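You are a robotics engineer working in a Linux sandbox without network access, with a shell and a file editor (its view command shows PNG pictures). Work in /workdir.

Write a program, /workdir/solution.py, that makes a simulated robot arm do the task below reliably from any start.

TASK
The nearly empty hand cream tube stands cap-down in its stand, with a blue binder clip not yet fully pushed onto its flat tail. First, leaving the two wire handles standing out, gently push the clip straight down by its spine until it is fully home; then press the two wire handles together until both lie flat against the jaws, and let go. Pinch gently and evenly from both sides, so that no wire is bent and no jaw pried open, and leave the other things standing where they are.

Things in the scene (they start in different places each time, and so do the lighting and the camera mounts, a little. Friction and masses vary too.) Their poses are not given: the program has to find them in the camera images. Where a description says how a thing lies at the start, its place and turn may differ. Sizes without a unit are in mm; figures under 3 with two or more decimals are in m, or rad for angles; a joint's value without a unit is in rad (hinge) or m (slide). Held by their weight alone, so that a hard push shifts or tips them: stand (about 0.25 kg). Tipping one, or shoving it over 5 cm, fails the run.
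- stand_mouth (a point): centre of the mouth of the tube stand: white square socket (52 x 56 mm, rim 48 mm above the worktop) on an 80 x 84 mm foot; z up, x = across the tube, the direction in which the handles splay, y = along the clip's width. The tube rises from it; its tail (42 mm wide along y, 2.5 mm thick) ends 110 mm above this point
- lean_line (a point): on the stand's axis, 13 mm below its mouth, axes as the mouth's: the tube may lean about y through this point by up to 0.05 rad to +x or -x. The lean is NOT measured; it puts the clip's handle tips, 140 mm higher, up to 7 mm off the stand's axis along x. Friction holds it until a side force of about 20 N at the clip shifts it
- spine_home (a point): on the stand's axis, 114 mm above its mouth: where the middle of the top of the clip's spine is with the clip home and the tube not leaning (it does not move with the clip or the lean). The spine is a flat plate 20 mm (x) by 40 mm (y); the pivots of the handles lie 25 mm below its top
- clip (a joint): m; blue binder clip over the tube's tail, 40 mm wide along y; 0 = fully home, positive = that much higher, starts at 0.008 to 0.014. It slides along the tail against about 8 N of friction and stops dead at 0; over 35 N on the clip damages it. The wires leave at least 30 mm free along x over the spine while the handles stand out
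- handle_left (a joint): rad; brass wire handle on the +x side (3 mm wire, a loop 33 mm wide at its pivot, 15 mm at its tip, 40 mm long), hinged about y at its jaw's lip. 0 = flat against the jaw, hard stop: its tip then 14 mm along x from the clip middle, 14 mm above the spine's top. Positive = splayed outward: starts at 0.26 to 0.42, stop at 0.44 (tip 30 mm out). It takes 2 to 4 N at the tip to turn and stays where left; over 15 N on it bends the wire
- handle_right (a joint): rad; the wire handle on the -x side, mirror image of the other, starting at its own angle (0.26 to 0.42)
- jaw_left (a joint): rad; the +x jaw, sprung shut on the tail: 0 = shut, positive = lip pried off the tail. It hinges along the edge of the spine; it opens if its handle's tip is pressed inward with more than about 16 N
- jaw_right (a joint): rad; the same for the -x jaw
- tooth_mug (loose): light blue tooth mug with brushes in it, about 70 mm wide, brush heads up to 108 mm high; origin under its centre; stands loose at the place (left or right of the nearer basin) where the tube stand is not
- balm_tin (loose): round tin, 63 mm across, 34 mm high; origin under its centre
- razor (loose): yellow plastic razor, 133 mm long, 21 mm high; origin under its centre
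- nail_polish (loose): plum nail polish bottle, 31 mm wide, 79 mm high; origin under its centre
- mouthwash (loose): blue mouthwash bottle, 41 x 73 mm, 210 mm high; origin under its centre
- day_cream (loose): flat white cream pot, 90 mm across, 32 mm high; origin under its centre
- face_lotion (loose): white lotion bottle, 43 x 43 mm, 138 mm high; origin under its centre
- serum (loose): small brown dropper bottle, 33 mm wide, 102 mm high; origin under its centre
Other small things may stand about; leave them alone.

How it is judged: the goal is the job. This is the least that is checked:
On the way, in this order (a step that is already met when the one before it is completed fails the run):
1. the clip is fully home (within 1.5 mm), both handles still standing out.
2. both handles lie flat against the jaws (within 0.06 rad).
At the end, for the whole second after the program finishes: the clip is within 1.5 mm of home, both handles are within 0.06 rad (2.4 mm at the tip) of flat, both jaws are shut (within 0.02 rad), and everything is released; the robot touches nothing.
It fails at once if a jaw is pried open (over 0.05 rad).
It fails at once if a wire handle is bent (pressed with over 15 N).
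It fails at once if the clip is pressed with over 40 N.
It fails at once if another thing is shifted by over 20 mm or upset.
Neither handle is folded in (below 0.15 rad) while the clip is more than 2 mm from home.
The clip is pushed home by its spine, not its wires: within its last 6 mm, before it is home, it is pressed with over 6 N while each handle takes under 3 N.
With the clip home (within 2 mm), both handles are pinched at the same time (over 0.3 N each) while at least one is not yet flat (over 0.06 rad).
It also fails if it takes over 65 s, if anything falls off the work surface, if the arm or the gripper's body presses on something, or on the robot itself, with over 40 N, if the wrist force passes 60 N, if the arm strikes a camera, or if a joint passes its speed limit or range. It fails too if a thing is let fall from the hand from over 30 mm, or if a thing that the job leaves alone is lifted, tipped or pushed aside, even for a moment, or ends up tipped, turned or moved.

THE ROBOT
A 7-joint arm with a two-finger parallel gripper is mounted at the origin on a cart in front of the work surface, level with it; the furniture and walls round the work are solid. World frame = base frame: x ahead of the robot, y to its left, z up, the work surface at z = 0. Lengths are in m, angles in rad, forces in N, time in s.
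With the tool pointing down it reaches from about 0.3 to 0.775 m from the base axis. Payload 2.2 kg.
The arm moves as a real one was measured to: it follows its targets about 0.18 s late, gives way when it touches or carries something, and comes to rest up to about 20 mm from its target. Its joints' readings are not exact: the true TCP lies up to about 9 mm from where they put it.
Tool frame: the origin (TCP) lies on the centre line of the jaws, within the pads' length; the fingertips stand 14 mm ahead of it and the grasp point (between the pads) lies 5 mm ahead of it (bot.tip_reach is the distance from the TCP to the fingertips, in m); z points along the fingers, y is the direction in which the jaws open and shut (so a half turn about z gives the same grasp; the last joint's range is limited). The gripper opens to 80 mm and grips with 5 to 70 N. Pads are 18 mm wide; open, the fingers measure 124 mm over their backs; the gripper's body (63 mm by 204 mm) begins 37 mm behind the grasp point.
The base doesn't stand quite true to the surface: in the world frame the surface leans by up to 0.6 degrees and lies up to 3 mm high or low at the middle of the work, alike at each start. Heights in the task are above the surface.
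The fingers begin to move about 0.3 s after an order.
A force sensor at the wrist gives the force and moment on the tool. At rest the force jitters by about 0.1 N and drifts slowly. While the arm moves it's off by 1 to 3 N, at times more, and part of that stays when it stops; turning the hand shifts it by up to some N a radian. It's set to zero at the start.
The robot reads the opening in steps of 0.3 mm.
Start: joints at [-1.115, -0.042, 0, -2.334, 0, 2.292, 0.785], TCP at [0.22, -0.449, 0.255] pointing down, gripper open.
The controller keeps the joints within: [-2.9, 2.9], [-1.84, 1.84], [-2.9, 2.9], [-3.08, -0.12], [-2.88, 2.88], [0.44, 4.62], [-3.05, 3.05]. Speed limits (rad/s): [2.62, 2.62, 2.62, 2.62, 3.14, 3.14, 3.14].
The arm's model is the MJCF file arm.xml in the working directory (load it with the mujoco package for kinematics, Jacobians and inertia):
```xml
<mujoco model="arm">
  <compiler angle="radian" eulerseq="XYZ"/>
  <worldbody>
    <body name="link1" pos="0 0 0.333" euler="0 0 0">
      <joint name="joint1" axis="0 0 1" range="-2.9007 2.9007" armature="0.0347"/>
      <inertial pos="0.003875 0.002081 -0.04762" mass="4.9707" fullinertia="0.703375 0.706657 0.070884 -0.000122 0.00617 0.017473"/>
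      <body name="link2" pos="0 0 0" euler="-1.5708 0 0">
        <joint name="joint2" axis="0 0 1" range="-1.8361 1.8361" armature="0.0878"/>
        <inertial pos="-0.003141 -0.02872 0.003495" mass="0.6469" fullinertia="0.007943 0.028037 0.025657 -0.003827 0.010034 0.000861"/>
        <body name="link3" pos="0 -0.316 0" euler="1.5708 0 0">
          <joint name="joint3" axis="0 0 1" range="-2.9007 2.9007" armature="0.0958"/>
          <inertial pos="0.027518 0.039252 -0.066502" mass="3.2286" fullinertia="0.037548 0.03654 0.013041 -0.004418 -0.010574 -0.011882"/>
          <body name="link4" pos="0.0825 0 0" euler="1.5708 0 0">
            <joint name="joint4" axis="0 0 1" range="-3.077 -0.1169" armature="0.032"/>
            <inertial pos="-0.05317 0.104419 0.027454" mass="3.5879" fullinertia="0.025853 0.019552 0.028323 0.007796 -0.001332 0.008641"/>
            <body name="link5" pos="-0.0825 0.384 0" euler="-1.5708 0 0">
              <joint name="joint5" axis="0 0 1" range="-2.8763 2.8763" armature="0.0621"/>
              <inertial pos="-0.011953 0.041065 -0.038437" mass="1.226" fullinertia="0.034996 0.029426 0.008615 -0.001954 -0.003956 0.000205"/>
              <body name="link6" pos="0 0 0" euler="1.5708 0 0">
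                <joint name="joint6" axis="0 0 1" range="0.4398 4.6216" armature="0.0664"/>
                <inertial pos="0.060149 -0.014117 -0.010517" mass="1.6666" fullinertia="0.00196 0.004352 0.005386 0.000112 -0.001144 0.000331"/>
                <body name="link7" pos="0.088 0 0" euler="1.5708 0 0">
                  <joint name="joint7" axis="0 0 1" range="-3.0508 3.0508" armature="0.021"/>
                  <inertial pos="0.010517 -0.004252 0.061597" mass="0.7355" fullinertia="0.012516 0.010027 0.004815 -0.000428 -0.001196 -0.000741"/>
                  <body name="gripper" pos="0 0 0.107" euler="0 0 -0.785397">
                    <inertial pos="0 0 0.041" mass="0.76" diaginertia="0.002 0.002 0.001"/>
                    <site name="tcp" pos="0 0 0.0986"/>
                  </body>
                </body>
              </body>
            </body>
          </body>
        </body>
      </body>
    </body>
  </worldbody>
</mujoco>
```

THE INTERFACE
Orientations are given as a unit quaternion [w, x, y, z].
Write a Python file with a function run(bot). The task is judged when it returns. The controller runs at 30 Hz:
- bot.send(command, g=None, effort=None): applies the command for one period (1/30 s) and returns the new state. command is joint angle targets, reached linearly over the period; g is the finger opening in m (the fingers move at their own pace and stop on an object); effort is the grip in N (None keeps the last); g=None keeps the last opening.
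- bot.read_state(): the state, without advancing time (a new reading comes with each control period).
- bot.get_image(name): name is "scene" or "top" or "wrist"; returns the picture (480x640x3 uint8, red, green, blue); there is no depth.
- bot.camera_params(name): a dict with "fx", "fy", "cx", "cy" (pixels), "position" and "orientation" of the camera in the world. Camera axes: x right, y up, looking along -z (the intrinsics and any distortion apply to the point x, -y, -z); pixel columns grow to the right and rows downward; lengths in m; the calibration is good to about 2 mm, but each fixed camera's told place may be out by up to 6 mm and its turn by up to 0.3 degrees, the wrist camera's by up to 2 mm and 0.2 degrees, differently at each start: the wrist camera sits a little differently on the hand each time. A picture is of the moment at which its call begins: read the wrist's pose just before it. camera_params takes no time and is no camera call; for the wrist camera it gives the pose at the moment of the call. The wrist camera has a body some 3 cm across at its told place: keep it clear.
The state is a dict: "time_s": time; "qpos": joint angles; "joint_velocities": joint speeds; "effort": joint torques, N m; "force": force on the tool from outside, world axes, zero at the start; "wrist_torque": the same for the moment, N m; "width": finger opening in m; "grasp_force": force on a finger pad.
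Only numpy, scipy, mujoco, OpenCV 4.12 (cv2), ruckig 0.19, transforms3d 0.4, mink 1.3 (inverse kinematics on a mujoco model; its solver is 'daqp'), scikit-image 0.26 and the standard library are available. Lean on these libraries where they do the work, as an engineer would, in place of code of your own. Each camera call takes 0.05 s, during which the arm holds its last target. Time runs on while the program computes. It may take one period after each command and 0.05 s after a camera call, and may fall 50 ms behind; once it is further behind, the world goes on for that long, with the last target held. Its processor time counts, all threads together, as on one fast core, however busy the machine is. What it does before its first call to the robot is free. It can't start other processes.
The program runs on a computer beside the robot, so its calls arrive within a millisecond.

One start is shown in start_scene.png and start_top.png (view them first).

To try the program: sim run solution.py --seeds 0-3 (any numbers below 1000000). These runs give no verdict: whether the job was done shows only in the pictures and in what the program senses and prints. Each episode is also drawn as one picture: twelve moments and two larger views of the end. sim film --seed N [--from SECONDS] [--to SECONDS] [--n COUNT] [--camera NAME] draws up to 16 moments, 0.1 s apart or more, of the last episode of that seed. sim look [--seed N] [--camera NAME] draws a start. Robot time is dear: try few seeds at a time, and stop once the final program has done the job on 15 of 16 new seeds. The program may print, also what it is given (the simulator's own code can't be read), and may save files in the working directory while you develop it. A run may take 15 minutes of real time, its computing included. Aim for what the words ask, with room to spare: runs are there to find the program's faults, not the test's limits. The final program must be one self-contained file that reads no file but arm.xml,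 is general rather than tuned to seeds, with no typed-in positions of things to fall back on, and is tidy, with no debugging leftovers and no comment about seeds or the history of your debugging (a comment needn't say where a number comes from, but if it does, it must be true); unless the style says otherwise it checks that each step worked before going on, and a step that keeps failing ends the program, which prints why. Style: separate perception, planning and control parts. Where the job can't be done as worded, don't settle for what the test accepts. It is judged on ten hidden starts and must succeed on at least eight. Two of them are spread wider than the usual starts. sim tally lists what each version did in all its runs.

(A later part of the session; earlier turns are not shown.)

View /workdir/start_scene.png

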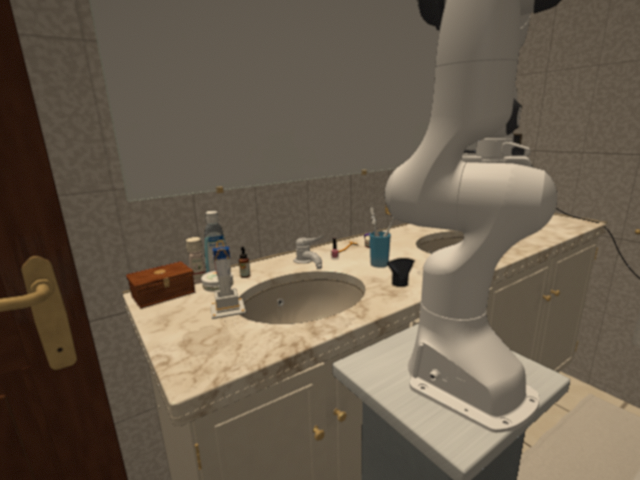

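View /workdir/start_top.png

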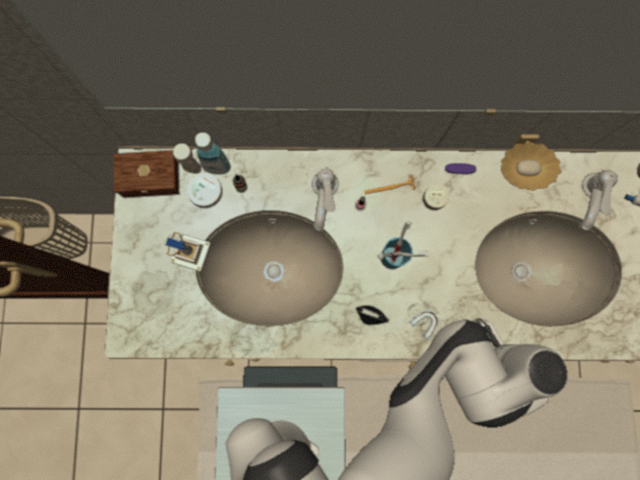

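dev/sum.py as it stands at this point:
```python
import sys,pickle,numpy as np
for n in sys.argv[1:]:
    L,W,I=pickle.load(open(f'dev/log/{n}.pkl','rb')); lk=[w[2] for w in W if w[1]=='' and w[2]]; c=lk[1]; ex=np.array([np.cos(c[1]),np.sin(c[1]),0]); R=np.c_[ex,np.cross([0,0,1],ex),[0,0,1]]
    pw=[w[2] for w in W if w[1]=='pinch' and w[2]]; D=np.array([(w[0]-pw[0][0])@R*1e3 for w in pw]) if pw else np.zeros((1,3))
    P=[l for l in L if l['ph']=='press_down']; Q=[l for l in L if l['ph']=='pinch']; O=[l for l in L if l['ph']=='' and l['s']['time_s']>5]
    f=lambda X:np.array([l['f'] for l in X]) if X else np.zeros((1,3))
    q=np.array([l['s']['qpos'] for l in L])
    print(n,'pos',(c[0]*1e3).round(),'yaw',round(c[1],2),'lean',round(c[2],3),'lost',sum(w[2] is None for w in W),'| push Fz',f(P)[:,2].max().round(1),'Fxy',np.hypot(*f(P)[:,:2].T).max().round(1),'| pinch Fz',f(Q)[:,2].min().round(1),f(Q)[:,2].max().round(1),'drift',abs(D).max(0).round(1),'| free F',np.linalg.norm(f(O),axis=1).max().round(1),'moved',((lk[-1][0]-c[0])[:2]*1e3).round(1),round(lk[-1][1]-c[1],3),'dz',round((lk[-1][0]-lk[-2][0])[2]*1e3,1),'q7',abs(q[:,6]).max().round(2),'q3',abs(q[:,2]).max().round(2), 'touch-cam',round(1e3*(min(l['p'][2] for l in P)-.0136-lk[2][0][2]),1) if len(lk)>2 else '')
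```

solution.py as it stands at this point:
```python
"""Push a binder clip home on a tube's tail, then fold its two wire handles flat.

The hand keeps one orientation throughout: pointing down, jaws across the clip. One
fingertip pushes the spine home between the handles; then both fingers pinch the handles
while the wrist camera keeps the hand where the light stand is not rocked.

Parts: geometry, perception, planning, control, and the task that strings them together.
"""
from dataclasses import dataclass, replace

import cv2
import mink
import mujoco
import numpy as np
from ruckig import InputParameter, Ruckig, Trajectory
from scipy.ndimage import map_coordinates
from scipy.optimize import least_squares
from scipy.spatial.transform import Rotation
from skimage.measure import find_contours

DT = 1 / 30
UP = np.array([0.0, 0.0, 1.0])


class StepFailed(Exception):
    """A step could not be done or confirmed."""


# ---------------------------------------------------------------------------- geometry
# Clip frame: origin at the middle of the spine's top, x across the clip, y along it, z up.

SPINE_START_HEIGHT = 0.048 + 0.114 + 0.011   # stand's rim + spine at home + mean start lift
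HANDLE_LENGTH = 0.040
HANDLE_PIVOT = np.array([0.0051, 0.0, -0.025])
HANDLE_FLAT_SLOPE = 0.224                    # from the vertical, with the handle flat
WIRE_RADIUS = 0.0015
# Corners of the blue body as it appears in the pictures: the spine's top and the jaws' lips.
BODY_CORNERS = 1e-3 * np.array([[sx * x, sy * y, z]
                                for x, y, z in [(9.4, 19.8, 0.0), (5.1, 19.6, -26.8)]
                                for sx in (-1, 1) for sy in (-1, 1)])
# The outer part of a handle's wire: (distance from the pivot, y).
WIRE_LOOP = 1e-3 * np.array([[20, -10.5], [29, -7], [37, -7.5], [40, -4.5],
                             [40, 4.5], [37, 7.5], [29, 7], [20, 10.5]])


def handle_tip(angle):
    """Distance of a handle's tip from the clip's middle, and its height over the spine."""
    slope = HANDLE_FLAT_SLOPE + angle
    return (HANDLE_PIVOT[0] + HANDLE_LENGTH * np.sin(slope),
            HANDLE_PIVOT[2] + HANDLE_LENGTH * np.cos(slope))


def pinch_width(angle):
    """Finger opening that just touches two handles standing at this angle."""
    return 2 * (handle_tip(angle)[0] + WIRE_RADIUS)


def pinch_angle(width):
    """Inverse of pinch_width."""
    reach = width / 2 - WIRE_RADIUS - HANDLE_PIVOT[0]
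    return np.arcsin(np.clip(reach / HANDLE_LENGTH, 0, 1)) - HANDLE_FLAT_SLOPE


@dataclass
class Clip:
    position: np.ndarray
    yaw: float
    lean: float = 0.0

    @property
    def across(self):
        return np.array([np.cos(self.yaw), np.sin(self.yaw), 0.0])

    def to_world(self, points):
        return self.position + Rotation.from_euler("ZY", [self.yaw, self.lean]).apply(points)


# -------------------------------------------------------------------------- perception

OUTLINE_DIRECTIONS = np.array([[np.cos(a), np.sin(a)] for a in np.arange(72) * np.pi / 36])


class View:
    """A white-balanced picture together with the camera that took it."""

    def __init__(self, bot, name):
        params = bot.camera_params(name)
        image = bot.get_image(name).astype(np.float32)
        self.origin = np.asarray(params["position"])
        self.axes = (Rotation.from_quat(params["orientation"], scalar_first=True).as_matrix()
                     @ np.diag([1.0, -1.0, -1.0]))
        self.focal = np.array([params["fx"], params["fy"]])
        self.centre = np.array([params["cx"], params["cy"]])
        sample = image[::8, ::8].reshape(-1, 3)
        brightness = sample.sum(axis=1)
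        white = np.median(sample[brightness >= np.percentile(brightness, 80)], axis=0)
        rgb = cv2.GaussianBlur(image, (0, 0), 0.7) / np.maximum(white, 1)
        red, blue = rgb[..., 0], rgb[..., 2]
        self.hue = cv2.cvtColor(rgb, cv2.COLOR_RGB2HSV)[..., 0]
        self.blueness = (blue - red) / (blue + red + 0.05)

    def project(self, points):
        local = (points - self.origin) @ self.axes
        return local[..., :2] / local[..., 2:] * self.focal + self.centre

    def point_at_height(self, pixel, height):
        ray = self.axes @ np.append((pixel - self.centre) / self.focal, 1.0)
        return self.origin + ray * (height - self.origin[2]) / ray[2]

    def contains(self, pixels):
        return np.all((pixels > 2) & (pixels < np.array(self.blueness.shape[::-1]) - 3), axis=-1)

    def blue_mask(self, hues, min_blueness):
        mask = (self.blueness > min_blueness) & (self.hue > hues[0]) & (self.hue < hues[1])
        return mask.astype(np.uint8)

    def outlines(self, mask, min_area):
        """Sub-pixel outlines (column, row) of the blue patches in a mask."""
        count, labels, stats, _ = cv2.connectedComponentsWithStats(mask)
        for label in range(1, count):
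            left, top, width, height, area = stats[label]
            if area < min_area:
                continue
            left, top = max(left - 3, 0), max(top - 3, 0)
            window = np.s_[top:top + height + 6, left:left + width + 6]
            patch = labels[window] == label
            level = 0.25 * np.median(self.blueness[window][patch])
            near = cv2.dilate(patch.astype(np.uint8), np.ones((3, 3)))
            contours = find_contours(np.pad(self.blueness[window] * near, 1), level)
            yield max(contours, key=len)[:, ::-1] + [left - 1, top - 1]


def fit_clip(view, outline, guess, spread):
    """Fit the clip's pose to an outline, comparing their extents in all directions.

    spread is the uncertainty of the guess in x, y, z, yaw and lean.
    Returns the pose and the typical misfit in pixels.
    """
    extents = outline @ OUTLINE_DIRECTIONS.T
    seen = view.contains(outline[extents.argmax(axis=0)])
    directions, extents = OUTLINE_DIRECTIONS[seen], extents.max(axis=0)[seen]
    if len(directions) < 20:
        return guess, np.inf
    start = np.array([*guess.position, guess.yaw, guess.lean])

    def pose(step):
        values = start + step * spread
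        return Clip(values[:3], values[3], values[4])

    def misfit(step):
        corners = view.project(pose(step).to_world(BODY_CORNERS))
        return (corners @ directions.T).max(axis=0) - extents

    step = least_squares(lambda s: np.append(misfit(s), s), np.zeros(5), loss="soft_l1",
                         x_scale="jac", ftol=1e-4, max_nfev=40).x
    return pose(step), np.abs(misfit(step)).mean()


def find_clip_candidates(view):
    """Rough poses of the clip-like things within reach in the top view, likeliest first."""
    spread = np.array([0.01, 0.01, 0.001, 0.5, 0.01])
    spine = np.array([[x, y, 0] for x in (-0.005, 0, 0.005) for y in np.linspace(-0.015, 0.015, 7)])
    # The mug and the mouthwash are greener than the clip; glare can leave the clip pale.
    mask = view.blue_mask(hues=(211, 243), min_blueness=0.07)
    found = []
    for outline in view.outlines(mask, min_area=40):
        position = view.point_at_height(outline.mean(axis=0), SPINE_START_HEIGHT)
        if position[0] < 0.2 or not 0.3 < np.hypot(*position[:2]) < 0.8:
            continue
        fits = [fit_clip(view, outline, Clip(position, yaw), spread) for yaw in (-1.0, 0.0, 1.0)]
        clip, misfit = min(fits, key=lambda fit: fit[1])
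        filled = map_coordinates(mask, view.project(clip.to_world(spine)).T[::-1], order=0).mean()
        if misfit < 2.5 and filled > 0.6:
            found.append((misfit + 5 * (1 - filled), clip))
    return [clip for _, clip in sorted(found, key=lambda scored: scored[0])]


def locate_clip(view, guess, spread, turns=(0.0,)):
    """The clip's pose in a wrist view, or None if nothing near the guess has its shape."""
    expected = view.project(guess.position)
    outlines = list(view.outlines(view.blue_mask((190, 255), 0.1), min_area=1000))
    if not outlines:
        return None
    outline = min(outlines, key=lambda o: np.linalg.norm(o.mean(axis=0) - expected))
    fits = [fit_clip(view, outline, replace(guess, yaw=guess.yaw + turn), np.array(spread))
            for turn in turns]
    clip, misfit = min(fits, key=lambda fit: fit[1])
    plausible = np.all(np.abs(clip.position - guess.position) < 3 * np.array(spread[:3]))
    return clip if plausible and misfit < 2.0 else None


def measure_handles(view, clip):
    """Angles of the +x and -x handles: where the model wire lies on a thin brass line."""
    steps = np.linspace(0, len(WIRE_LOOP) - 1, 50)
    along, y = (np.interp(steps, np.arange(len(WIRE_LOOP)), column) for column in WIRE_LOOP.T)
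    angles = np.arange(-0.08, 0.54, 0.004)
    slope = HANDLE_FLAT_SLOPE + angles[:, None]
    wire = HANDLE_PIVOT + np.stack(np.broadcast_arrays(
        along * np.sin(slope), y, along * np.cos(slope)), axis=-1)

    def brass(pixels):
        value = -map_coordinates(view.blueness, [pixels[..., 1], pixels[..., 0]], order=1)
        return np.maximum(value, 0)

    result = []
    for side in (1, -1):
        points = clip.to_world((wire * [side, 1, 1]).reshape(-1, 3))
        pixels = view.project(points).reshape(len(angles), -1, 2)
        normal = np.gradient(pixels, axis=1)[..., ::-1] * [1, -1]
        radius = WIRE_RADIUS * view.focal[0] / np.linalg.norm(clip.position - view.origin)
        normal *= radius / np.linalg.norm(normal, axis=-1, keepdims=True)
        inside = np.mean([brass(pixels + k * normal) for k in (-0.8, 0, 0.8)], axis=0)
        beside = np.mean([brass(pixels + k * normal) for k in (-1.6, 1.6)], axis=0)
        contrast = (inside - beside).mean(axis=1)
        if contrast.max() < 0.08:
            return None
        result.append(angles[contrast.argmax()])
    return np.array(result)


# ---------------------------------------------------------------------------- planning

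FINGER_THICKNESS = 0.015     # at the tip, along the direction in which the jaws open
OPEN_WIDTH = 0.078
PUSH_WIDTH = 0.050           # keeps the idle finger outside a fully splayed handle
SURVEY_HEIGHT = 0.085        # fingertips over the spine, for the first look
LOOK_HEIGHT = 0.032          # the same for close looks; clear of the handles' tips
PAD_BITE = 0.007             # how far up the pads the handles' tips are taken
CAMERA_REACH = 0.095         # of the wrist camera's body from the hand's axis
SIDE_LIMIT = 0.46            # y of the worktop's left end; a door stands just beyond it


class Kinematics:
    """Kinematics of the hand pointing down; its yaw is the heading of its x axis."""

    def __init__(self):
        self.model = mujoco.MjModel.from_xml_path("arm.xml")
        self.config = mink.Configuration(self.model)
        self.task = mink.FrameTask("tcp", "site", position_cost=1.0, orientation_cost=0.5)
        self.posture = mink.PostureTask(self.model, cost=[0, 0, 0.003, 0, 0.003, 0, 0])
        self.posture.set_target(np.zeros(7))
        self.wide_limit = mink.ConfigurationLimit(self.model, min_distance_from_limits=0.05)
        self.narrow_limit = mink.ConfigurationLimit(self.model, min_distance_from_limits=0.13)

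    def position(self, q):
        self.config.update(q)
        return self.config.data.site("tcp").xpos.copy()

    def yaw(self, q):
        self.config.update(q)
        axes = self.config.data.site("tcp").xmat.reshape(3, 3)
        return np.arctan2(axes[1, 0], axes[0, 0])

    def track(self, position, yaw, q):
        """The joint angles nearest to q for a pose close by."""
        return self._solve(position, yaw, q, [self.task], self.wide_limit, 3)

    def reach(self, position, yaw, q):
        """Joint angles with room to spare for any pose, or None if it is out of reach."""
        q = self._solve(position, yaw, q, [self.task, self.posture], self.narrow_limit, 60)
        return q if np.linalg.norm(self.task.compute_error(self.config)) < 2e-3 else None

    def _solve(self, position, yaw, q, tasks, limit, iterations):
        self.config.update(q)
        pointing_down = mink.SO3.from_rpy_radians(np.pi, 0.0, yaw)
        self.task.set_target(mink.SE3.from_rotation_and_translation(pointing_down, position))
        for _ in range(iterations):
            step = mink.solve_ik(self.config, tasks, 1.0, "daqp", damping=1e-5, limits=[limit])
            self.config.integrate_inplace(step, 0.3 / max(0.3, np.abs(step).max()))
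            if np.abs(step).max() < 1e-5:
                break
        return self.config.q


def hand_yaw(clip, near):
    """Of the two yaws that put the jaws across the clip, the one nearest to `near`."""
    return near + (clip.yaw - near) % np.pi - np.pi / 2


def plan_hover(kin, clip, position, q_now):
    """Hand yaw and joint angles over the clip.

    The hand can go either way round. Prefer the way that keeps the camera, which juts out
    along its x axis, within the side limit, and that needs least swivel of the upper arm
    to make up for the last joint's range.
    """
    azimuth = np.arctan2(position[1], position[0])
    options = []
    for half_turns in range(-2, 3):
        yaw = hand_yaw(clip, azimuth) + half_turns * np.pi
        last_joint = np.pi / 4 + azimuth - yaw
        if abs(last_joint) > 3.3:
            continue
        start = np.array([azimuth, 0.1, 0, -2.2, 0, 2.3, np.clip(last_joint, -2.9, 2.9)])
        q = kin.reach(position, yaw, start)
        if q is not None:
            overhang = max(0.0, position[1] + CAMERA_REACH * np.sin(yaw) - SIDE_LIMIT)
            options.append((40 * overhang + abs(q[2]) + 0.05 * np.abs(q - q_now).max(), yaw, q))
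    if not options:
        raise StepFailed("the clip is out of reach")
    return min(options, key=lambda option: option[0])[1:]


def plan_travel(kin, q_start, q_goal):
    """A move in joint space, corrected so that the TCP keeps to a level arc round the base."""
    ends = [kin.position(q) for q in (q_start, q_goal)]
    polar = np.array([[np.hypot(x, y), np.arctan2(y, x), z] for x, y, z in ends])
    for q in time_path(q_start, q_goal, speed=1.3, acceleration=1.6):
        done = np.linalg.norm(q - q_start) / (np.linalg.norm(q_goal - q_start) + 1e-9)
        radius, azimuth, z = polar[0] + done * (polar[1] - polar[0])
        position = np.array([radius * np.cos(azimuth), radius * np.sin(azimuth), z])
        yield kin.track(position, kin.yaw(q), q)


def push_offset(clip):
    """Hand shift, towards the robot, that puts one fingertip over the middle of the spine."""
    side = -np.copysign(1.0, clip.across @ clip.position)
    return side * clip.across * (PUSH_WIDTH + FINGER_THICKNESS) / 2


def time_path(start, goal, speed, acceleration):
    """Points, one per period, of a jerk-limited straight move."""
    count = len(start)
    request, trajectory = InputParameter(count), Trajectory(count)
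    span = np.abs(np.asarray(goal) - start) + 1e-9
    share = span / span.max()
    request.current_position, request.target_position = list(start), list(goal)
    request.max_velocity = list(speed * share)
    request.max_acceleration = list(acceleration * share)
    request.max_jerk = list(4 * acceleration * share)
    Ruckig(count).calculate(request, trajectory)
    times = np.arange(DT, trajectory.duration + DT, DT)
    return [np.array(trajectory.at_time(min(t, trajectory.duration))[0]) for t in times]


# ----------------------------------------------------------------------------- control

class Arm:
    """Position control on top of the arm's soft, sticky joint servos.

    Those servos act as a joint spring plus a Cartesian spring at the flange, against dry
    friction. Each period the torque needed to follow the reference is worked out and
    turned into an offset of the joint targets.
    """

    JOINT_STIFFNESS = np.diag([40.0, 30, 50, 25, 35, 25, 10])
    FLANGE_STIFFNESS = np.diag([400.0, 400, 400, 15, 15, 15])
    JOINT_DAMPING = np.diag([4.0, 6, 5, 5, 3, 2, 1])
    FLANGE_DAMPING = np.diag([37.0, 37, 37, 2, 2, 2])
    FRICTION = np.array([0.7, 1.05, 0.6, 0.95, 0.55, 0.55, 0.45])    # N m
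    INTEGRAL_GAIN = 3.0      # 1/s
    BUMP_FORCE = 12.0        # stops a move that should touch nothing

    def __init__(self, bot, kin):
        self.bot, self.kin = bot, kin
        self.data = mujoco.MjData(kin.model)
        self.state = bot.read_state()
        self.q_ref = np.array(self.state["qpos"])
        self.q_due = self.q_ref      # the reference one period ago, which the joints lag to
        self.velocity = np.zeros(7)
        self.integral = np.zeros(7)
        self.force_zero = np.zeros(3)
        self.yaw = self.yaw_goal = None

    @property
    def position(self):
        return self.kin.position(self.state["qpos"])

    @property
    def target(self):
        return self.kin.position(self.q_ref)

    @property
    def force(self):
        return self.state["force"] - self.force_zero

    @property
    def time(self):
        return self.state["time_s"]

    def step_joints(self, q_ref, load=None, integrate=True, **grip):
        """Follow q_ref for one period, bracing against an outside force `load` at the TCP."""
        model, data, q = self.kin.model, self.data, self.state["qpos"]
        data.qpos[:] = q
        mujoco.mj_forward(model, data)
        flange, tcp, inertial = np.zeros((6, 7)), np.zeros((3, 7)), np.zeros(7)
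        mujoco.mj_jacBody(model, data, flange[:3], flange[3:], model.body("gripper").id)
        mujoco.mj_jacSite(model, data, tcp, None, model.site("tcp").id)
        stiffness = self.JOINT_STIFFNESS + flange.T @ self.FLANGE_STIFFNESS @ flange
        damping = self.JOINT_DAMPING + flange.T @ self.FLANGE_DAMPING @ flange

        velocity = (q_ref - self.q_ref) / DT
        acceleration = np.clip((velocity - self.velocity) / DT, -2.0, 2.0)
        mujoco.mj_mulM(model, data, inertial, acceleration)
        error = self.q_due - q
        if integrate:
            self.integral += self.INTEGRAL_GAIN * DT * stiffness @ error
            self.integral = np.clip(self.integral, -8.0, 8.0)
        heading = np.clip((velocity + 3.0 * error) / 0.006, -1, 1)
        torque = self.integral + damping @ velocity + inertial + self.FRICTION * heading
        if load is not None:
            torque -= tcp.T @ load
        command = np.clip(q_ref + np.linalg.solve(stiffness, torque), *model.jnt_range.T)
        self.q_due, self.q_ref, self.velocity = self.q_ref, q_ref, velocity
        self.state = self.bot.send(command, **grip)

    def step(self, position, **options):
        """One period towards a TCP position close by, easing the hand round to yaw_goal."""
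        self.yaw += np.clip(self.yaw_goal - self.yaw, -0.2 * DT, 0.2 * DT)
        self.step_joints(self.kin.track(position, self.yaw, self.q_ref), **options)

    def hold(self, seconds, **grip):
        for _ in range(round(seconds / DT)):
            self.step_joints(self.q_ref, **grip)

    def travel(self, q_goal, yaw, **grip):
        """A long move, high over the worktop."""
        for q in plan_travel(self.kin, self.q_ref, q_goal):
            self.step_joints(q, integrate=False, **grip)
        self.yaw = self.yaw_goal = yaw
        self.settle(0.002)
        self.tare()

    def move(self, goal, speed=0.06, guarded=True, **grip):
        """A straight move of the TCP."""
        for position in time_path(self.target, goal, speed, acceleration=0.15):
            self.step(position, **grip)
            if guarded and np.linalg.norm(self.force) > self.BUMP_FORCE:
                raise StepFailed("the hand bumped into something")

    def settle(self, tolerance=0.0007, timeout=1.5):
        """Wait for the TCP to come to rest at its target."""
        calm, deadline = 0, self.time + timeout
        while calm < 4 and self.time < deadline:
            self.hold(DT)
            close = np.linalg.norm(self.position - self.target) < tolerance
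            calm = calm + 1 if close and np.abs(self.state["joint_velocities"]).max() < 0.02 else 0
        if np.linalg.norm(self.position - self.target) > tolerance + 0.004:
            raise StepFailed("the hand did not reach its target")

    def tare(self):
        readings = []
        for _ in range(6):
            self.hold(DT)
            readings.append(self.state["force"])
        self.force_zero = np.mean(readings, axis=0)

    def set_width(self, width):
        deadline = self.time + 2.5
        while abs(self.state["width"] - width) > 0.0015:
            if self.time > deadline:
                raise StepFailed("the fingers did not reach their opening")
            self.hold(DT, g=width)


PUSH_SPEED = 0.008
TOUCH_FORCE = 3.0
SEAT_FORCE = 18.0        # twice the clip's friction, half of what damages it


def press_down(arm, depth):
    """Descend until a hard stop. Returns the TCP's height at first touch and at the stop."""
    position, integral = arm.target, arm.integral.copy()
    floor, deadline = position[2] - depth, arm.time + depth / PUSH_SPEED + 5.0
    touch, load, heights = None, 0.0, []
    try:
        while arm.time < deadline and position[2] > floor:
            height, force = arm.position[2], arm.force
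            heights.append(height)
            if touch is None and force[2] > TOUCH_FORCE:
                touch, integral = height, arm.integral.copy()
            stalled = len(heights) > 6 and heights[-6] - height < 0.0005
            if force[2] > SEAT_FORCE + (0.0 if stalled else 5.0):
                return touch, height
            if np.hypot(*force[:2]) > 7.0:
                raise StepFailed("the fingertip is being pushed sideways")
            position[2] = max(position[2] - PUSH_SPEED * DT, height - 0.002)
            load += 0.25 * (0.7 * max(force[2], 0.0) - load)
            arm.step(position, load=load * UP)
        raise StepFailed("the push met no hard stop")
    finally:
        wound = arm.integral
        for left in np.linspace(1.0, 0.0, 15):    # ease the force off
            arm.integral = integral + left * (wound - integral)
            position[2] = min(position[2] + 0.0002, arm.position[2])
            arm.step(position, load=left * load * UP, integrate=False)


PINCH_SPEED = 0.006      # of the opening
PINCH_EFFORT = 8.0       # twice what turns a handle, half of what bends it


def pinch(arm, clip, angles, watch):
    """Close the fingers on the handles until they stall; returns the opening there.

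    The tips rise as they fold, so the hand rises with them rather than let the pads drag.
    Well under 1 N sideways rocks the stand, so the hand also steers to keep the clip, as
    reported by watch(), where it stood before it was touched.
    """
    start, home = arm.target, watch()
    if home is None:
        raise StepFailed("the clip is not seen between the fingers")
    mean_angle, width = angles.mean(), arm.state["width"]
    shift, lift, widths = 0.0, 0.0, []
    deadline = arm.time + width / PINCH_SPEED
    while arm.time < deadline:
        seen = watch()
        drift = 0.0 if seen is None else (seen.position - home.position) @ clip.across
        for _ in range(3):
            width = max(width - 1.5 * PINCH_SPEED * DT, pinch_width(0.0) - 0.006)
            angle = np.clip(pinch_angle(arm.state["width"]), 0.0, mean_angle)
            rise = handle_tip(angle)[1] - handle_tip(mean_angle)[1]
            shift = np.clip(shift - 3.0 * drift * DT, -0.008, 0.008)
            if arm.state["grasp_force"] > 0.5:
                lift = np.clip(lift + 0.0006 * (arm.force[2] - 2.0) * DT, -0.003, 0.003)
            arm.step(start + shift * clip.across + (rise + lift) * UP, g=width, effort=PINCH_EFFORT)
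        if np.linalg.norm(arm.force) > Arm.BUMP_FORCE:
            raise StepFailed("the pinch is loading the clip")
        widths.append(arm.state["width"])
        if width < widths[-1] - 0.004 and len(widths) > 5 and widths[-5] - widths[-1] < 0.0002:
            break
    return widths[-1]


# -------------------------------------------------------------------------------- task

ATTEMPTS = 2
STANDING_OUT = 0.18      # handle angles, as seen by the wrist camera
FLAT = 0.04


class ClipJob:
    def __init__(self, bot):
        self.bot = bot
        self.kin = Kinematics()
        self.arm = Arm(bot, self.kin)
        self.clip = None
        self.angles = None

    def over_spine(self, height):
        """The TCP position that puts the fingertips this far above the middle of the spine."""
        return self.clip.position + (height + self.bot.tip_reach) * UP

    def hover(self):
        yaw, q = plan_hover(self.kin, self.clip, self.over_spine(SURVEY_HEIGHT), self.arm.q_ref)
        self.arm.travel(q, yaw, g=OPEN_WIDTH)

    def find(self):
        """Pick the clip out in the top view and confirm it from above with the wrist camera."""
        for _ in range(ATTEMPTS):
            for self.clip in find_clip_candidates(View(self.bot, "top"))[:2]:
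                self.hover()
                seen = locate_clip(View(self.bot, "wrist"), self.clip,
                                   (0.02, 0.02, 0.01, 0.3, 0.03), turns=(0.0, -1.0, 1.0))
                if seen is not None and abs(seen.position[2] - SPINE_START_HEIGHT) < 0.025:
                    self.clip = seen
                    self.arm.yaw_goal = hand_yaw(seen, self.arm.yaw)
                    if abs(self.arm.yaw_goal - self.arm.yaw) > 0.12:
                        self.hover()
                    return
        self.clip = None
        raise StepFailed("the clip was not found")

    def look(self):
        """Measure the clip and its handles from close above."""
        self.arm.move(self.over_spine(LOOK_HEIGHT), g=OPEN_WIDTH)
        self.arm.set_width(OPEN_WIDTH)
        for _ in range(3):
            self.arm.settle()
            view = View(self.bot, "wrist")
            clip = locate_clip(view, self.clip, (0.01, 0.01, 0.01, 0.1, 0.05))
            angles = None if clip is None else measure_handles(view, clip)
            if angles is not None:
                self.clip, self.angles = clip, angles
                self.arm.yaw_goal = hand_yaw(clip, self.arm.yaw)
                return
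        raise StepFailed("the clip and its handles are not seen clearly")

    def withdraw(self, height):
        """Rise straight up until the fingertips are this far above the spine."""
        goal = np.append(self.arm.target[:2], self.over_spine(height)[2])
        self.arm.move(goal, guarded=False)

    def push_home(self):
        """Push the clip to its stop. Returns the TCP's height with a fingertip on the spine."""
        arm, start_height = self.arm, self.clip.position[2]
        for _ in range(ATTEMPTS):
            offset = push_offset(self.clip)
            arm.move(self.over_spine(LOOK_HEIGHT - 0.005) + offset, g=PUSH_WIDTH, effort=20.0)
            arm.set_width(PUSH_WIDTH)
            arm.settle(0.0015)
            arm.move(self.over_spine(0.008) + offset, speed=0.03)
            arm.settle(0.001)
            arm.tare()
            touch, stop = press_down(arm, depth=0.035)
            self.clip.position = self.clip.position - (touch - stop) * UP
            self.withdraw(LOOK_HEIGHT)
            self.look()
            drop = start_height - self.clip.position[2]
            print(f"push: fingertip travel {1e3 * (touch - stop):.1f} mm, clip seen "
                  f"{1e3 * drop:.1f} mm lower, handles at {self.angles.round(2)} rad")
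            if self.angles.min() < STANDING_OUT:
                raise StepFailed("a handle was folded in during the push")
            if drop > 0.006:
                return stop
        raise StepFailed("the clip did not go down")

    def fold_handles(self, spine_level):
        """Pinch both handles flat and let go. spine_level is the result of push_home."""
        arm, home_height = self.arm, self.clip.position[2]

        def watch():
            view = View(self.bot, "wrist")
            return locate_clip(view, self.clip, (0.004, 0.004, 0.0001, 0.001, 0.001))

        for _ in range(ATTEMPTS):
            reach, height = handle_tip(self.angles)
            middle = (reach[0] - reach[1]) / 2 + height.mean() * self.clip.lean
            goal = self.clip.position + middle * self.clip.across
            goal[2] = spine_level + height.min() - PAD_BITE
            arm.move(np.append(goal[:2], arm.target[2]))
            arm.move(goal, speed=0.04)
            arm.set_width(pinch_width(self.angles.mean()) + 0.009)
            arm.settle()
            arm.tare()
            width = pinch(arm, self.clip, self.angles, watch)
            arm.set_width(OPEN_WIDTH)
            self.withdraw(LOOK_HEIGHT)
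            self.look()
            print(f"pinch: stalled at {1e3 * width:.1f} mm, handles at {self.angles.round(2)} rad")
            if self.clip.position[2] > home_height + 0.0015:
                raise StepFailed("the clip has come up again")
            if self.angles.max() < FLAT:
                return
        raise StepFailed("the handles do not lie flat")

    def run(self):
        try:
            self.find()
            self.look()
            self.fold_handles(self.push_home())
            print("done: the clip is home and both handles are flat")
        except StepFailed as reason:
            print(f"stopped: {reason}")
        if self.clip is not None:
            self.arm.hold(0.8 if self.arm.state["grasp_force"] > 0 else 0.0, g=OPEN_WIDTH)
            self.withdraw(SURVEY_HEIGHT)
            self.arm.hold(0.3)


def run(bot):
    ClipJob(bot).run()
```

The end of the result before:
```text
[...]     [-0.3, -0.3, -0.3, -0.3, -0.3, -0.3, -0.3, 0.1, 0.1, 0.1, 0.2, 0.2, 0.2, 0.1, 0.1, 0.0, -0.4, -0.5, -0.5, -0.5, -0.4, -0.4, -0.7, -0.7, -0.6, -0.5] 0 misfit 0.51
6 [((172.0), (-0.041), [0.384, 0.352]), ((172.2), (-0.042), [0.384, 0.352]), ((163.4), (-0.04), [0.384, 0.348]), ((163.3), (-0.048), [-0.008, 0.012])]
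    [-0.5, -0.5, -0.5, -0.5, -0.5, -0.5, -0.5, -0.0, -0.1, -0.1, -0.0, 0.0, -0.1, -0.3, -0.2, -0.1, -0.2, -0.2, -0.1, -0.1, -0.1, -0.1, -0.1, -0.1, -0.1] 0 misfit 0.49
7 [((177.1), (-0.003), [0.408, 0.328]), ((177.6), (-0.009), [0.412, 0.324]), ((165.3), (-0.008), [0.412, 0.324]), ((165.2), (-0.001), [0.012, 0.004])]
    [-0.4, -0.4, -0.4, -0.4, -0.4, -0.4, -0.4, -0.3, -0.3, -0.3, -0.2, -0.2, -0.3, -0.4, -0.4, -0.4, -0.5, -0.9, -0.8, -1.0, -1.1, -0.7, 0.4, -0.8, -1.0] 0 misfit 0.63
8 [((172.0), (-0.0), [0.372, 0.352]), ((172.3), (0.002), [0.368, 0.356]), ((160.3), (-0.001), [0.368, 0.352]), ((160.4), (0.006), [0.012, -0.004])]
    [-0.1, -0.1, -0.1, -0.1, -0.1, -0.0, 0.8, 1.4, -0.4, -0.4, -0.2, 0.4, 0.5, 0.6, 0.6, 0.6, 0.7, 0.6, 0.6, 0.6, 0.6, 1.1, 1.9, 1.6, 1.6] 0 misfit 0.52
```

```bash
cd /workdir; python - <<'E'
s=open('solution.py').read()
def rep(a,b):
    global s
    assert s.count(a)==1,(a,s.count(a)); s=s.replace(a,b)
rep("        self.yaw = self.yaw_goal = None\n","        self.yaw = self.yaw_goal = kin.yaw(self.q_ref)\n")
rep("# twice the clip's friction, half of what damages it","# about twice the clip's friction, half of what damages it")
rep("PINCH_SPEED = 0.006      # of the opening","PINCH_SPEED = 0.006      # rate at which the opening shrinks")
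rep('''    mean_angle, width = angles.mean(), arm.state["width"]
    shift, lift, widths = 0.0, 0.0, []
    deadline = arm.time + width / PINCH_SPEED
    while arm.time < deadline:
''','''    mean_angle, start_width, start_time = angles.mean(), arm.state["width"], arm.time
    shift, lift, widths = 0.0, 0.0, []
    while arm.time < start_time + start_width / PINCH_SPEED:
''')
rep('''            width = max(width - 1.5 * PINCH_SPEED * DT, pinch_width(0.0) - 0.006)
''','''            width = start_width - PINCH_SPEED * (arm.time - start_time)
            width = max(width, pinch_width(0.0) - 0.006)
''')
rep('''            if arm.state["grasp_force"] > 0.5:
                lift = np.clip(lift + 0.0006 * (arm.force[2] - 2.0) * DT, -0.003, 0.003)
            arm.step(start + shift * clip.across + (rise + lift) * UP, g=width, effort=PINCH_EFFORT)
''','''            if arm.state["grasp_force"] > 0.5:
                lift = np.clip(lift + 0.0006 * (arm.force[2] - HOLD_DOWN) * DT, -0.003, 0.003)
            position = start + shift * clip.across + (rise + lift) * UP
            arm.step(position, g=width, effort=PINCH_EFFORT)
''')
rep("half of what bends it\n","half of what bends it\nHOLD_DOWN = 2.0          # downward load through the pads, which steadies the stand\n")
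rep('''        if width < widths[-1] - 0.004 and len(widths) > 5 and widths[-5] - widths[-1] < 0.0002:
            break
    return widths[-1]
''','''        if width < widths[-1] - 0.004 and len(widths) > 5 and widths[-5] - widths[-1] < 0.0002:
            return widths[-1]
    raise StepFailed("the fingers closed on nothing")
''')
rep('''        goal = np.append(self.arm.target[:2], self.over_spine(height)[2])
''','''        goal = self.arm.target
        goal[2] = max(goal[2], self.over_spine(height)[2])
''')
rep('''        arm, home_height = self.arm, self.clip.position[2]
''','''        arm, home = self.arm, self.clip.position
''')
rep('''            width = pinch(arm, self.clip, self.angles, watch)
            arm.set_width(OPEN_WIDTH)
''','''            try:
                width = pinch(arm, self.clip, self.angles, watch)
            finally:
                arm.set_width(OPEN_WIDTH)
''')
rep('''            print(f"pinch: stalled at {1e3 * width:.1f} mm, handles at {self.angles.round(2)} rad")
            if self.clip.position[2] > home_height + 0.0015:
''','''            moved = self.clip.position - home
            print(f"pinch: stalled at {1e3 * width:.1f} mm, handles at {self.angles.round(2)} "
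                  f"rad, clip moved by {(1e3 * moved).round(1)} mm")
            if moved[2] > 0.0015:
''')
rep('''            self.arm.hold(0.8 if self.arm.state["grasp_force"] > 0 else 0.0, g=OPEN_WIDTH)
''','')
rep('''            for self.clip in find_clip_candidates(View(self.bot, "top"))[:2]:
''','''            for candidate in find_clip_candidates(View(self.bot, "top"))[:2]:
                self.clip = candidate
''')
rep('''        yaw, q = plan_hover(self.kin, self.clip, self.over_spine(SURVEY_HEIGHT), self.arm.q_ref)
''','''        position = self.over_spine(SURVEY_HEIGHT)
        yaw, q = plan_hover(self.kin, self.clip, position, self.arm.q_ref)
''')
rep("(0.0, -1.0, 1.0))\n                if","(0.0, -1.0, 1.0))\n                if")
open('solution.py','w').write(s)
E
sed 's/^def run(bot):/S.SIDE_LIMIT=0.42\ndef run(bot):/' dev/w.py > dev/w2.py; sim run dev/w2.py --seeds 90; python dev/sum.py 9; awk 'length>100' solution.py; sed -n '/^# ---.* task/,$p' solution.py
```

```text
seed 90: ran (31.95 s)
  peaks (forces smoothed over 0.04 s; joint_speed as a share of its limit): {'wrist_N': 19.13, 'joint_speed': 0.51}
  printed:
    push: fingertip travel 9.5 mm, clip seen 8.7 mm lower, handles at [0.41 0.35] rad
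    pinch: stalled at 30.0 mm, handles at [0.01 0.  ] rad, clip moved by [ 0.1 -0.3  0.1] mm
    done: the clip is home and both handles are flat
    log 9
seed 90 drawn, picture: /workdir/pics/film_12_90.png
1 run
9 pos [459. 392. 172.] yaw -0.06 lean -0.069 lost 0 | push Fz 18.9 Fxy 1.8 | pinch Fz -1.5 4.3 drift [0.7 0.6 0.2] | free F 3.9 moved [ 0.8 -0.1] -0.002 dz 0.1 q7 2.95 q3 0.84 touch-cam 1.6
# -------------------------------------------------------------------------------- task

ATTEMPTS = 2
STANDING_OUT = 0.18      # handle angles, as seen by the wrist camera
FLAT = 0.04


class ClipJob:
    def __init__(self, bot):
        self.bot = bot
        self.kin = Kinematics()
        self.arm = Arm(bot, self.kin)
        self.clip = None
        self.angles = None

    def over_spine(self, height):
        """The TCP position that puts the fingertips this far above the middle of the spine."""
        return self.clip.position + (height + self.bot.tip_reach) * UP

    def hover(self):
        position = self.over_spine(SURVEY_HEIGHT)
        yaw, q = plan_hover(self.kin, self.clip, position, self.arm.q_ref)
        self.arm.travel(q, yaw, g=OPEN_WIDTH)

    def find(self):
        """Pick the clip out in the top view and confirm it from above with the wrist camera."""
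        for _ in range(ATTEMPTS):
            for candidate in find_clip_candidates(View(self.bot, "top"))[:2]:
                self.clip = candidate
                self.hover()
                seen = locate_clip(View(self.bot, "wrist"), self.clip,
                                   (0.02, 0.02, 0.01, 0.3, 0.03), turns=(0.0, -1.0, 1.0))
                if seen is not None and abs(seen.position[2] - SPINE_START_HEIGHT) < 0.025:
                    self.clip = seen
                    self.arm.yaw_goal = hand_yaw(seen, self.arm.yaw)
                    if abs(self.arm.yaw_goal - self.arm.yaw) > 0.12:
                        self.hover()
                    return
        self.clip = None
        raise StepFailed("the clip was not found")

    def look(self):
        """Measure the clip and its handles from close above."""
        self.arm.move(self.over_spine(LOOK_HEIGHT), g=OPEN_WIDTH)
        self.arm.set_width(OPEN_WIDTH)
        for _ in range(3):
            self.arm.settle()
            view = View(self.bot, "wrist")
            clip = locate_clip(view, self.clip, (0.01, 0.01, 0.01, 0.1, 0.05))
            angles = None if clip is None else measure_handles(view, clip)
            if angles is not None:
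                self.clip, self.angles = clip, angles
                self.arm.yaw_goal = hand_yaw(clip, self.arm.yaw)
                return
        raise StepFailed("the clip and its handles are not seen clearly")

    def withdraw(self, height):
        """Rise straight up until the fingertips are this far above the spine."""
        goal = self.arm.target
        goal[2] = max(goal[2], self.over_spine(height)[2])
        self.arm.move(goal, guarded=False)

    def push_home(self):
        """Push the clip to its stop. Returns the TCP's height with a fingertip on the spine."""
        arm, start_height = self.arm, self.clip.position[2]
        for _ in range(ATTEMPTS):
            offset = push_offset(self.clip)
            arm.move(self.over_spine(LOOK_HEIGHT - 0.005) + offset, g=PUSH_WIDTH, effort=20.0)
            arm.set_width(PUSH_WIDTH)
            arm.settle(0.0015)
            arm.move(self.over_spine(0.008) + offset, speed=0.03)
            arm.settle(0.001)
            arm.tare()
            touch, stop = press_down(arm, depth=0.035)
            self.clip.position = self.clip.position - (touch - stop) * UP
            self.withdraw(LOOK_HEIGHT)
            self.look()
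            drop = start_height - self.clip.position[2]
            print(f"push: fingertip travel {1e3 * (touch - stop):.1f} mm, clip seen "
                  f"{1e3 * drop:.1f} mm lower, handles at {self.angles.round(2)} rad")
            if self.angles.min() < STANDING_OUT:
                raise StepFailed("a handle was folded in during the push")
            if drop > 0.006:
                return stop
        raise StepFailed("the clip did not go down")

    def fold_handles(self, spine_level):
        """Pinch both handles flat and let go. spine_level is the result of push_home."""
        arm, home = self.arm, self.clip.position

        def watch():
            view = View(self.bot, "wrist")
            return locate_clip(view, self.clip, (0.004, 0.004, 0.0001, 0.001, 0.001))

        for _ in range(ATTEMPTS):
            reach, height = handle_tip(self.angles)
            middle = (reach[0] - reach[1]) / 2 + height.mean() * self.clip.lean
            goal = self.clip.position + middle * self.clip.across
            goal[2] = spine_level + height.min() - PAD_BITE
            arm.move(np.append(goal[:2], arm.target[2]))
            arm.move(goal, speed=0.04)
            arm.set_width(pinch_width(self.angles.mean()) + 0.009)
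            arm.settle()
            arm.tare()
            try:
                width = pinch(arm, self.clip, self.angles, watch)
            finally:
                arm.set_width(OPEN_WIDTH)
            self.withdraw(LOOK_HEIGHT)
            self.look()
            moved = self.clip.position - home
            print(f"pinch: stalled at {1e3 * width:.1f} mm, handles at {self.angles.round(2)} "
                  f"rad, clip moved by {(1e3 * moved).round(1)} mm")
            if moved[2] > 0.0015:
                raise StepFailed("the clip has come up again")
            if self.angles.max() < FLAT:
                return
        raise StepFailed("the handles do not lie flat")

    def run(self):
        try:
            self.find()
            self.look()
            self.fold_handles(self.push_home())
            print("done: the clip is home and both handles are flat")
        except StepFailed as reason:
            print(f"stopped: {reason}")
        if self.clip is not None:
            self.withdraw(SURVEY_HEIGHT)
            self.arm.hold(0.3)


def run(bot):
    ClipJob(bot).run()
```

```bash
cd /workdir; sim run solution.py --seeds 1000-1007
```

```text
seed 1000: ran (29.86 s, 0.07 s of it while the program computed)
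  peaks (forces smoothed over 0.04 s; joint_speed as a share of its limit): {'wrist_N': 19.59, 'joint_speed': 0.42}
  printed:
    push: fingertip travel 13.4 mm, clip seen 12.8 mm lower, handles at [0.32 0.29] rad
    pinch: stalled at 30.0 mm, handles at [ 0.01 -0.01] rad, clip moved by [ 0.1 -0.2  0.1] mm
    done: the clip is home and both handles are flat
seed 1001: ran (31.32 s, 0.06 s of it while the program computed)
  peaks (forces smoothed over 0.04 s; joint_speed as a share of its limit): {'wrist_N': 19.17, 'joint_speed': 0.5}
  printed:
    push: fingertip travel 9.6 mm, clip seen 8.8 mm lower, handles at [0.43 0.39] rad
    pinch: stalled at 30.0 mm, handles at [0.01 0.  ] rad, clip moved by [ 0.5 -0.1  0.1] mm
    done: the clip is home and both handles are flat
seed 1002: ran (31.72 s, 0.19 s of it while the program computed)
  peaks (forces smoothed over 0.04 s; joint_speed as a share of its limit): {'wrist_N': 19.09, 'joint_speed': 0.5}
  printed:
    push: fingertip travel 10.3 mm, clip seen 9.5 mm lower, handles at [0.28 0.31] rad
    pinch: stalled at 30.0 mm, handles at [0.   0.01] rad, clip moved by [0.8 0.2 0. ] mm
    done: the clip is home and both handles are flat
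seed 1003: ran (31.89 s, 0.07 s of it while the program computed)
  peaks (forces smoothed over 0.04 s; joint_speed as a share of its limit): {'wrist_N': 19.58, 'joint_speed': 0.51}
  printed:
    push: fingertip travel 9.9 mm, clip seen 9.3 mm lower, handles at [0.28 0.38] rad
    pinch: stalled at 30.0 mm, handles at [0.   0.01] rad, clip moved by [0.6 0.2 0. ] mm
    done: the clip is home and both handles are flat
seed 1004: ran (30.35 s)
  peaks (forces smoothed over 0.04 s; joint_speed as a share of its limit): {'wrist_N': 19.37, 'joint_speed': 0.51}
  printed:
    push: fingertip travel 12.4 mm, clip seen 11.8 mm lower, handles at [0.29 0.27] rad
    pinch: stalled at 30.0 mm, handles at [-0.    0.01] rad, clip moved by [-0.2 -0.1 -0.1] mm
    done: the clip is home and both handles are flat
seed 1005: ran (32.93 s)
  peaks (forces smoothed over 0.04 s; joint_speed as a share of its limit): {'wrist_N': 18.77, 'joint_speed': 0.5}
  printed:
    push: fingertip travel 14.6 mm, clip seen 13.6 mm lower, handles at [0.28 0.37] rad
    pinch: stalled at 30.0 mm, handles at [-0.01  0.01] rad, clip moved by [ 0.2  0.  -0. ] mm
    done: the clip is home and both handles are flat
seed 1006: ran (31.97 s, 0.35 s of it while the program computed)
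  peaks (forces smoothed over 0.04 s; joint_speed as a share of its limit): {'wrist_N': 18.89, 'joint_speed': 0.41}
  printed:
    push: fingertip travel 14.1 mm, clip seen 13.4 mm lower, handles at [0.4  0.27] rad
    pinch: stalled at 30.0 mm, handles at [0.01 0.  ] rad, clip moved by [0.1 0.1 0. ] mm
    done: the clip is home and both handles are flat
seed 1007: ran (31.23 s)
  peaks (forces smoothed over 0.04 s; joint_speed as a share of its limit): {'wrist_N': 19.06, 'joint_speed': 0.42}
  printed:
    push: fingertip travel 13.8 mm, clip seen 12.9 mm lower, handles at [0.35 0.39] rad
    pinch: stalled at 30.0 mm, handles at [0.01 0.  ] rad, clip moved by [ 0.4 -0.  -0. ] mm
    done: the clip is home and both handles are flat
seed 1000 drawn, picture: /workdir/pics/film_20_1000.png
seed 1001 drawn, picture: /workdir/pics/film_20_1001.png
seed 1002 drawn, picture: /workdir/pics/film_20_1002.png
seed 1003 drawn, picture: /workdir/pics/film_20_1003.png
seed 1004 drawn, picture: /workdir/pics/film_20_1004.png
seed 1005 drawn, picture: /workdir/pics/film_20_1005.png
seed 1006 drawn, picture: /workdir/pics/film_20_1006.png
seed 1007 drawn, picture: /workdir/pics/film_20_1007.png
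8 run
```

```bash
cd /workdir; sim run solution.py --seeds 1008-1015 | grep -v drawn; python - <<'E'
import cv2,glob,numpy as np
T=[]
for s in range(1000,1016):
    im=cv2.imread(glob.glob(f'pics/film_*_{s}.png')[0]); o=cv2.resize(im[675:],None,fx=.42,fy=.42,interpolation=cv2.INTER_AREA); cv2.putText(o,str(s),(0,30),0,.5,(0,0,255)); T.append(o)
cv2.imwrite('m.png',np.vstack([np.hstack(T[i:i+4]) for i in range(0,16,4)]))
E
sim tally
```

View /workdir/m.png

```text
seed 1008: ran (31.94 s, 0.26 s of it while the program computed)
  peaks (forces smoothed over 0.04 s; joint_speed as a share of its limit): {'wrist_N': 19.24, 'joint_speed': 0.33}
  printed:
    push: fingertip travel 9.9 mm, clip seen 9.1 mm lower, handles at [0.3  0.32] rad
    pinch: stalled at 30.0 mm, handles at [ 0.01 -0.  ] rad, clip moved by [-0.2  0.4 -0. ] mm
    done: the clip is home and both handles are flat
seed 1009: ran (31.55 s, 0.3 s of it while the program computed)
  peaks (forces smoothed over 0.04 s; joint_speed as a share of its limit): {'wrist_N': 18.99, 'joint_speed': 0.51}
  printed:
    push: fingertip travel 14.4 mm, clip seen 13.6 mm lower, handles at [0.26 0.39] rad
    pinch: stalled at 30.0 mm, handles at [-0.01  0.01] rad, clip moved by [ 1.  -0.5  0. ] mm
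    done: the clip is home and both handles are flat
seed 1010: ran (32.02 s, 0.33 s of it while the program computed)
  peaks (forces smoothed over 0.04 s; joint_speed as a share of its limit): {'wrist_N': 19.3, 'joint_speed': 0.35}
  printed:
    push: fingertip travel 10.2 mm, clip seen 9.3 mm lower, handles at [0.41 0.26] rad
    pinch: stalled at 30.0 mm, handles at [ 0.01 -0.01] rad, clip moved by [-0.4  0.1 -0.1] mm
    done: the clip is home and both handles are flat
seed 1011: ran (31.22 s, 0.33 s of it while the program computed)
  peaks (forces smoothed over 0.04 s; joint_speed as a share of its limit): {'wrist_N': 18.77, 'joint_speed': 0.42}
  printed:
    push: fingertip travel 8.9 mm, clip seen 8.2 mm lower, handles at [0.34 0.34] rad
    pinch: stalled at 30.0 mm, handles at [0.01 0.  ] rad, clip moved by [0.4 0.1 0. ] mm
    done: the clip is home and both handles are flat
seed 1012: ran (30.67 s, 0.46 s of it while the program computed)
  peaks (forces smoothed over 0.04 s; joint_speed as a share of its limit): {'wrist_N': 19.14, 'joint_speed': 0.51}
  printed:
    push: fingertip travel 13.0 mm, clip seen 12.5 mm lower, handles at [0.29 0.32] rad
    pinch: stalled at 30.0 mm, handles at [-0.    0.01] rad, clip moved by [-0.   0.1 -0. ] mm
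    done: the clip is home and both handles are flat
seed 1013: ran (31.25 s, 0.05 s of it while the program computed)
  peaks (forces smoothed over 0.04 s; joint_speed as a share of its limit): {'wrist_N': 19.34, 'joint_speed': 0.5}
  printed:
    push: fingertip travel 11.7 mm, clip seen 11.0 mm lower, handles at [0.27 0.42] rad
    pinch: stalled at 30.0 mm, handles at [-0.    0.01] rad, clip moved by [0.5 0.  0. ] mm
    done: the clip is home and both handles are flat
seed 1014: ran (30.68 s)
  peaks (forces smoothed over 0.04 s; joint_speed as a share of its limit): {'wrist_N': 19.29, 'joint_speed': 0.34}
  printed:
    push: fingertip travel 13.3 mm, clip seen 12.5 mm lower, handles at [0.35 0.31] rad
    pinch: stalled at 30.0 mm, handles at [ 0.01 -0.  ] rad, clip moved by [-0.1  0.1  0.1] mm
    done: the clip is home and both handles are flat
seed 1015: ran (32.25 s, 0.47 s of it while the program computed)
  peaks (forces smoothed over 0.04 s; joint_speed as a share of its limit): {'wrist_N': 18.8, 'joint_speed': 0.36}
  printed:
    push: fingertip travel 10.2 mm, clip seen 9.5 mm lower, handles at [0.3  0.42] rad
    pinch: stalled at 30.0 mm, handles at [0.01 0.  ] rad, clip moved by [ 0.7 -0.4  0. ] mm
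    done: the clip is home and both handles are flat
8 run
version 1, dev/p0.py: 1 runs, on seeds 0; peak wrist force 0 N, highest fall 0 mm, largest shift of a thing to be left alone 0 mm
version 2, dev/p1.py: 1 runs, on seeds 0; peak wrist force 1 N, highest fall 0 mm, largest shift of a thing to be left alone 0 mm
version 3, dev/w.py: 9 runs, on seeds 0-1,10,20-21,41,61,90; peak wrist force 20 N, highest fall 0 mm, largest shift of a thing to be left alone 0 mm
version 4, dev/w2.py: 1 runs, on seeds 90; peak wrist force 19 N, highest fall 0 mm, largest shift of a thing to be left alone 0 mm
version 5, solution.py as it stands: 16 runs, on seeds 1000-1015; peak wrist force 20 N, highest fall 0 mm, largest shift of a thing to be left alone 0 mm
```

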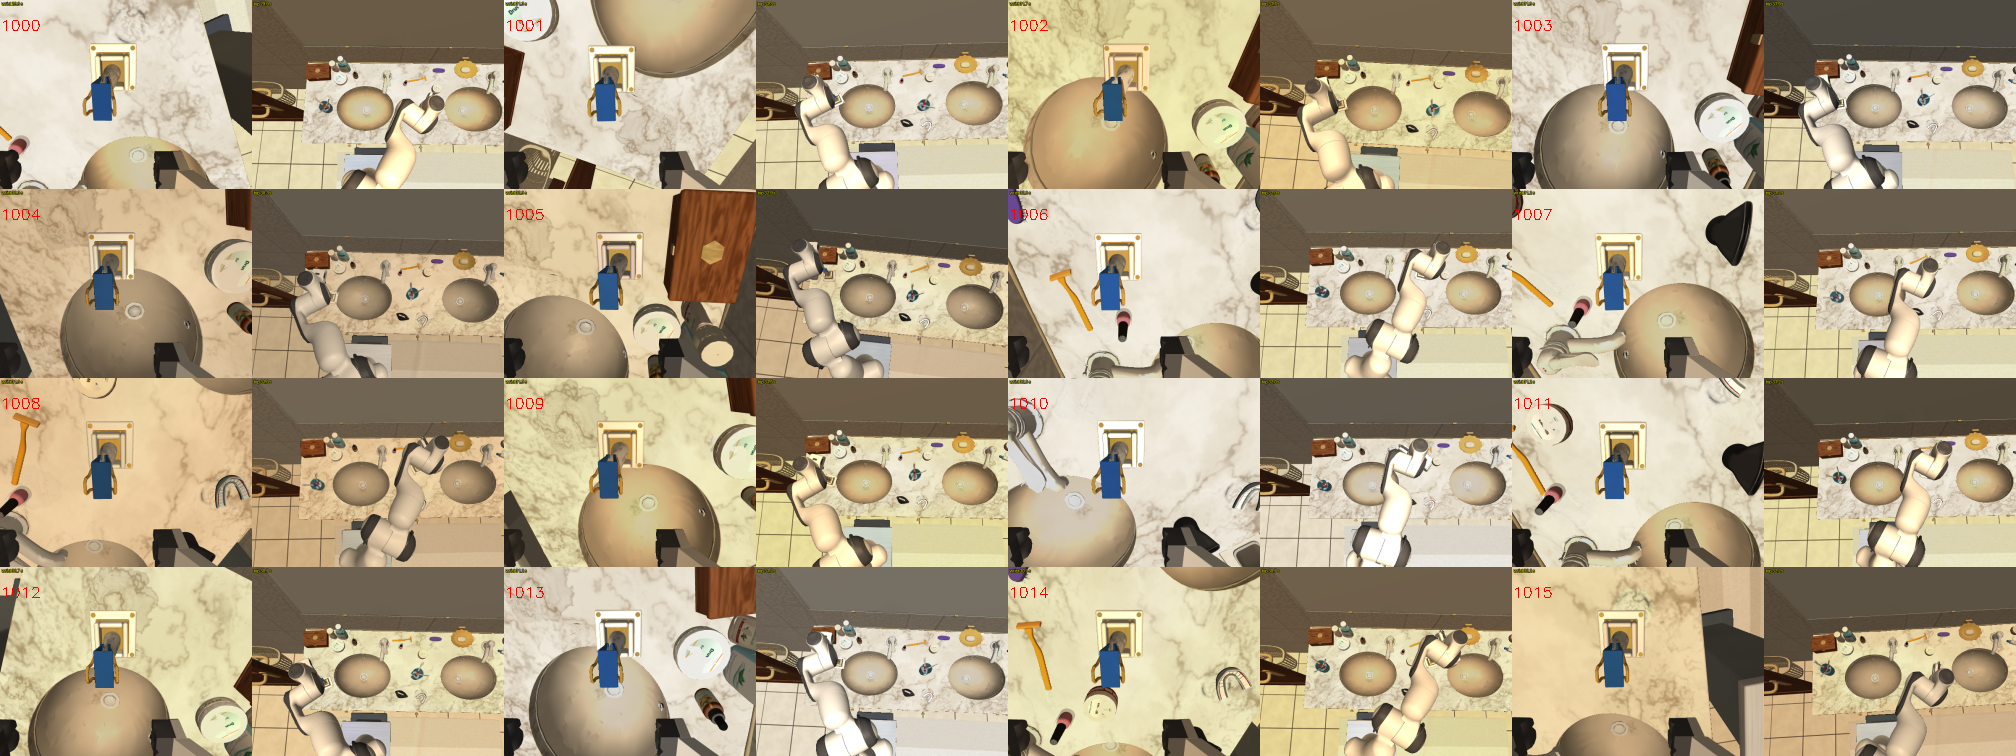

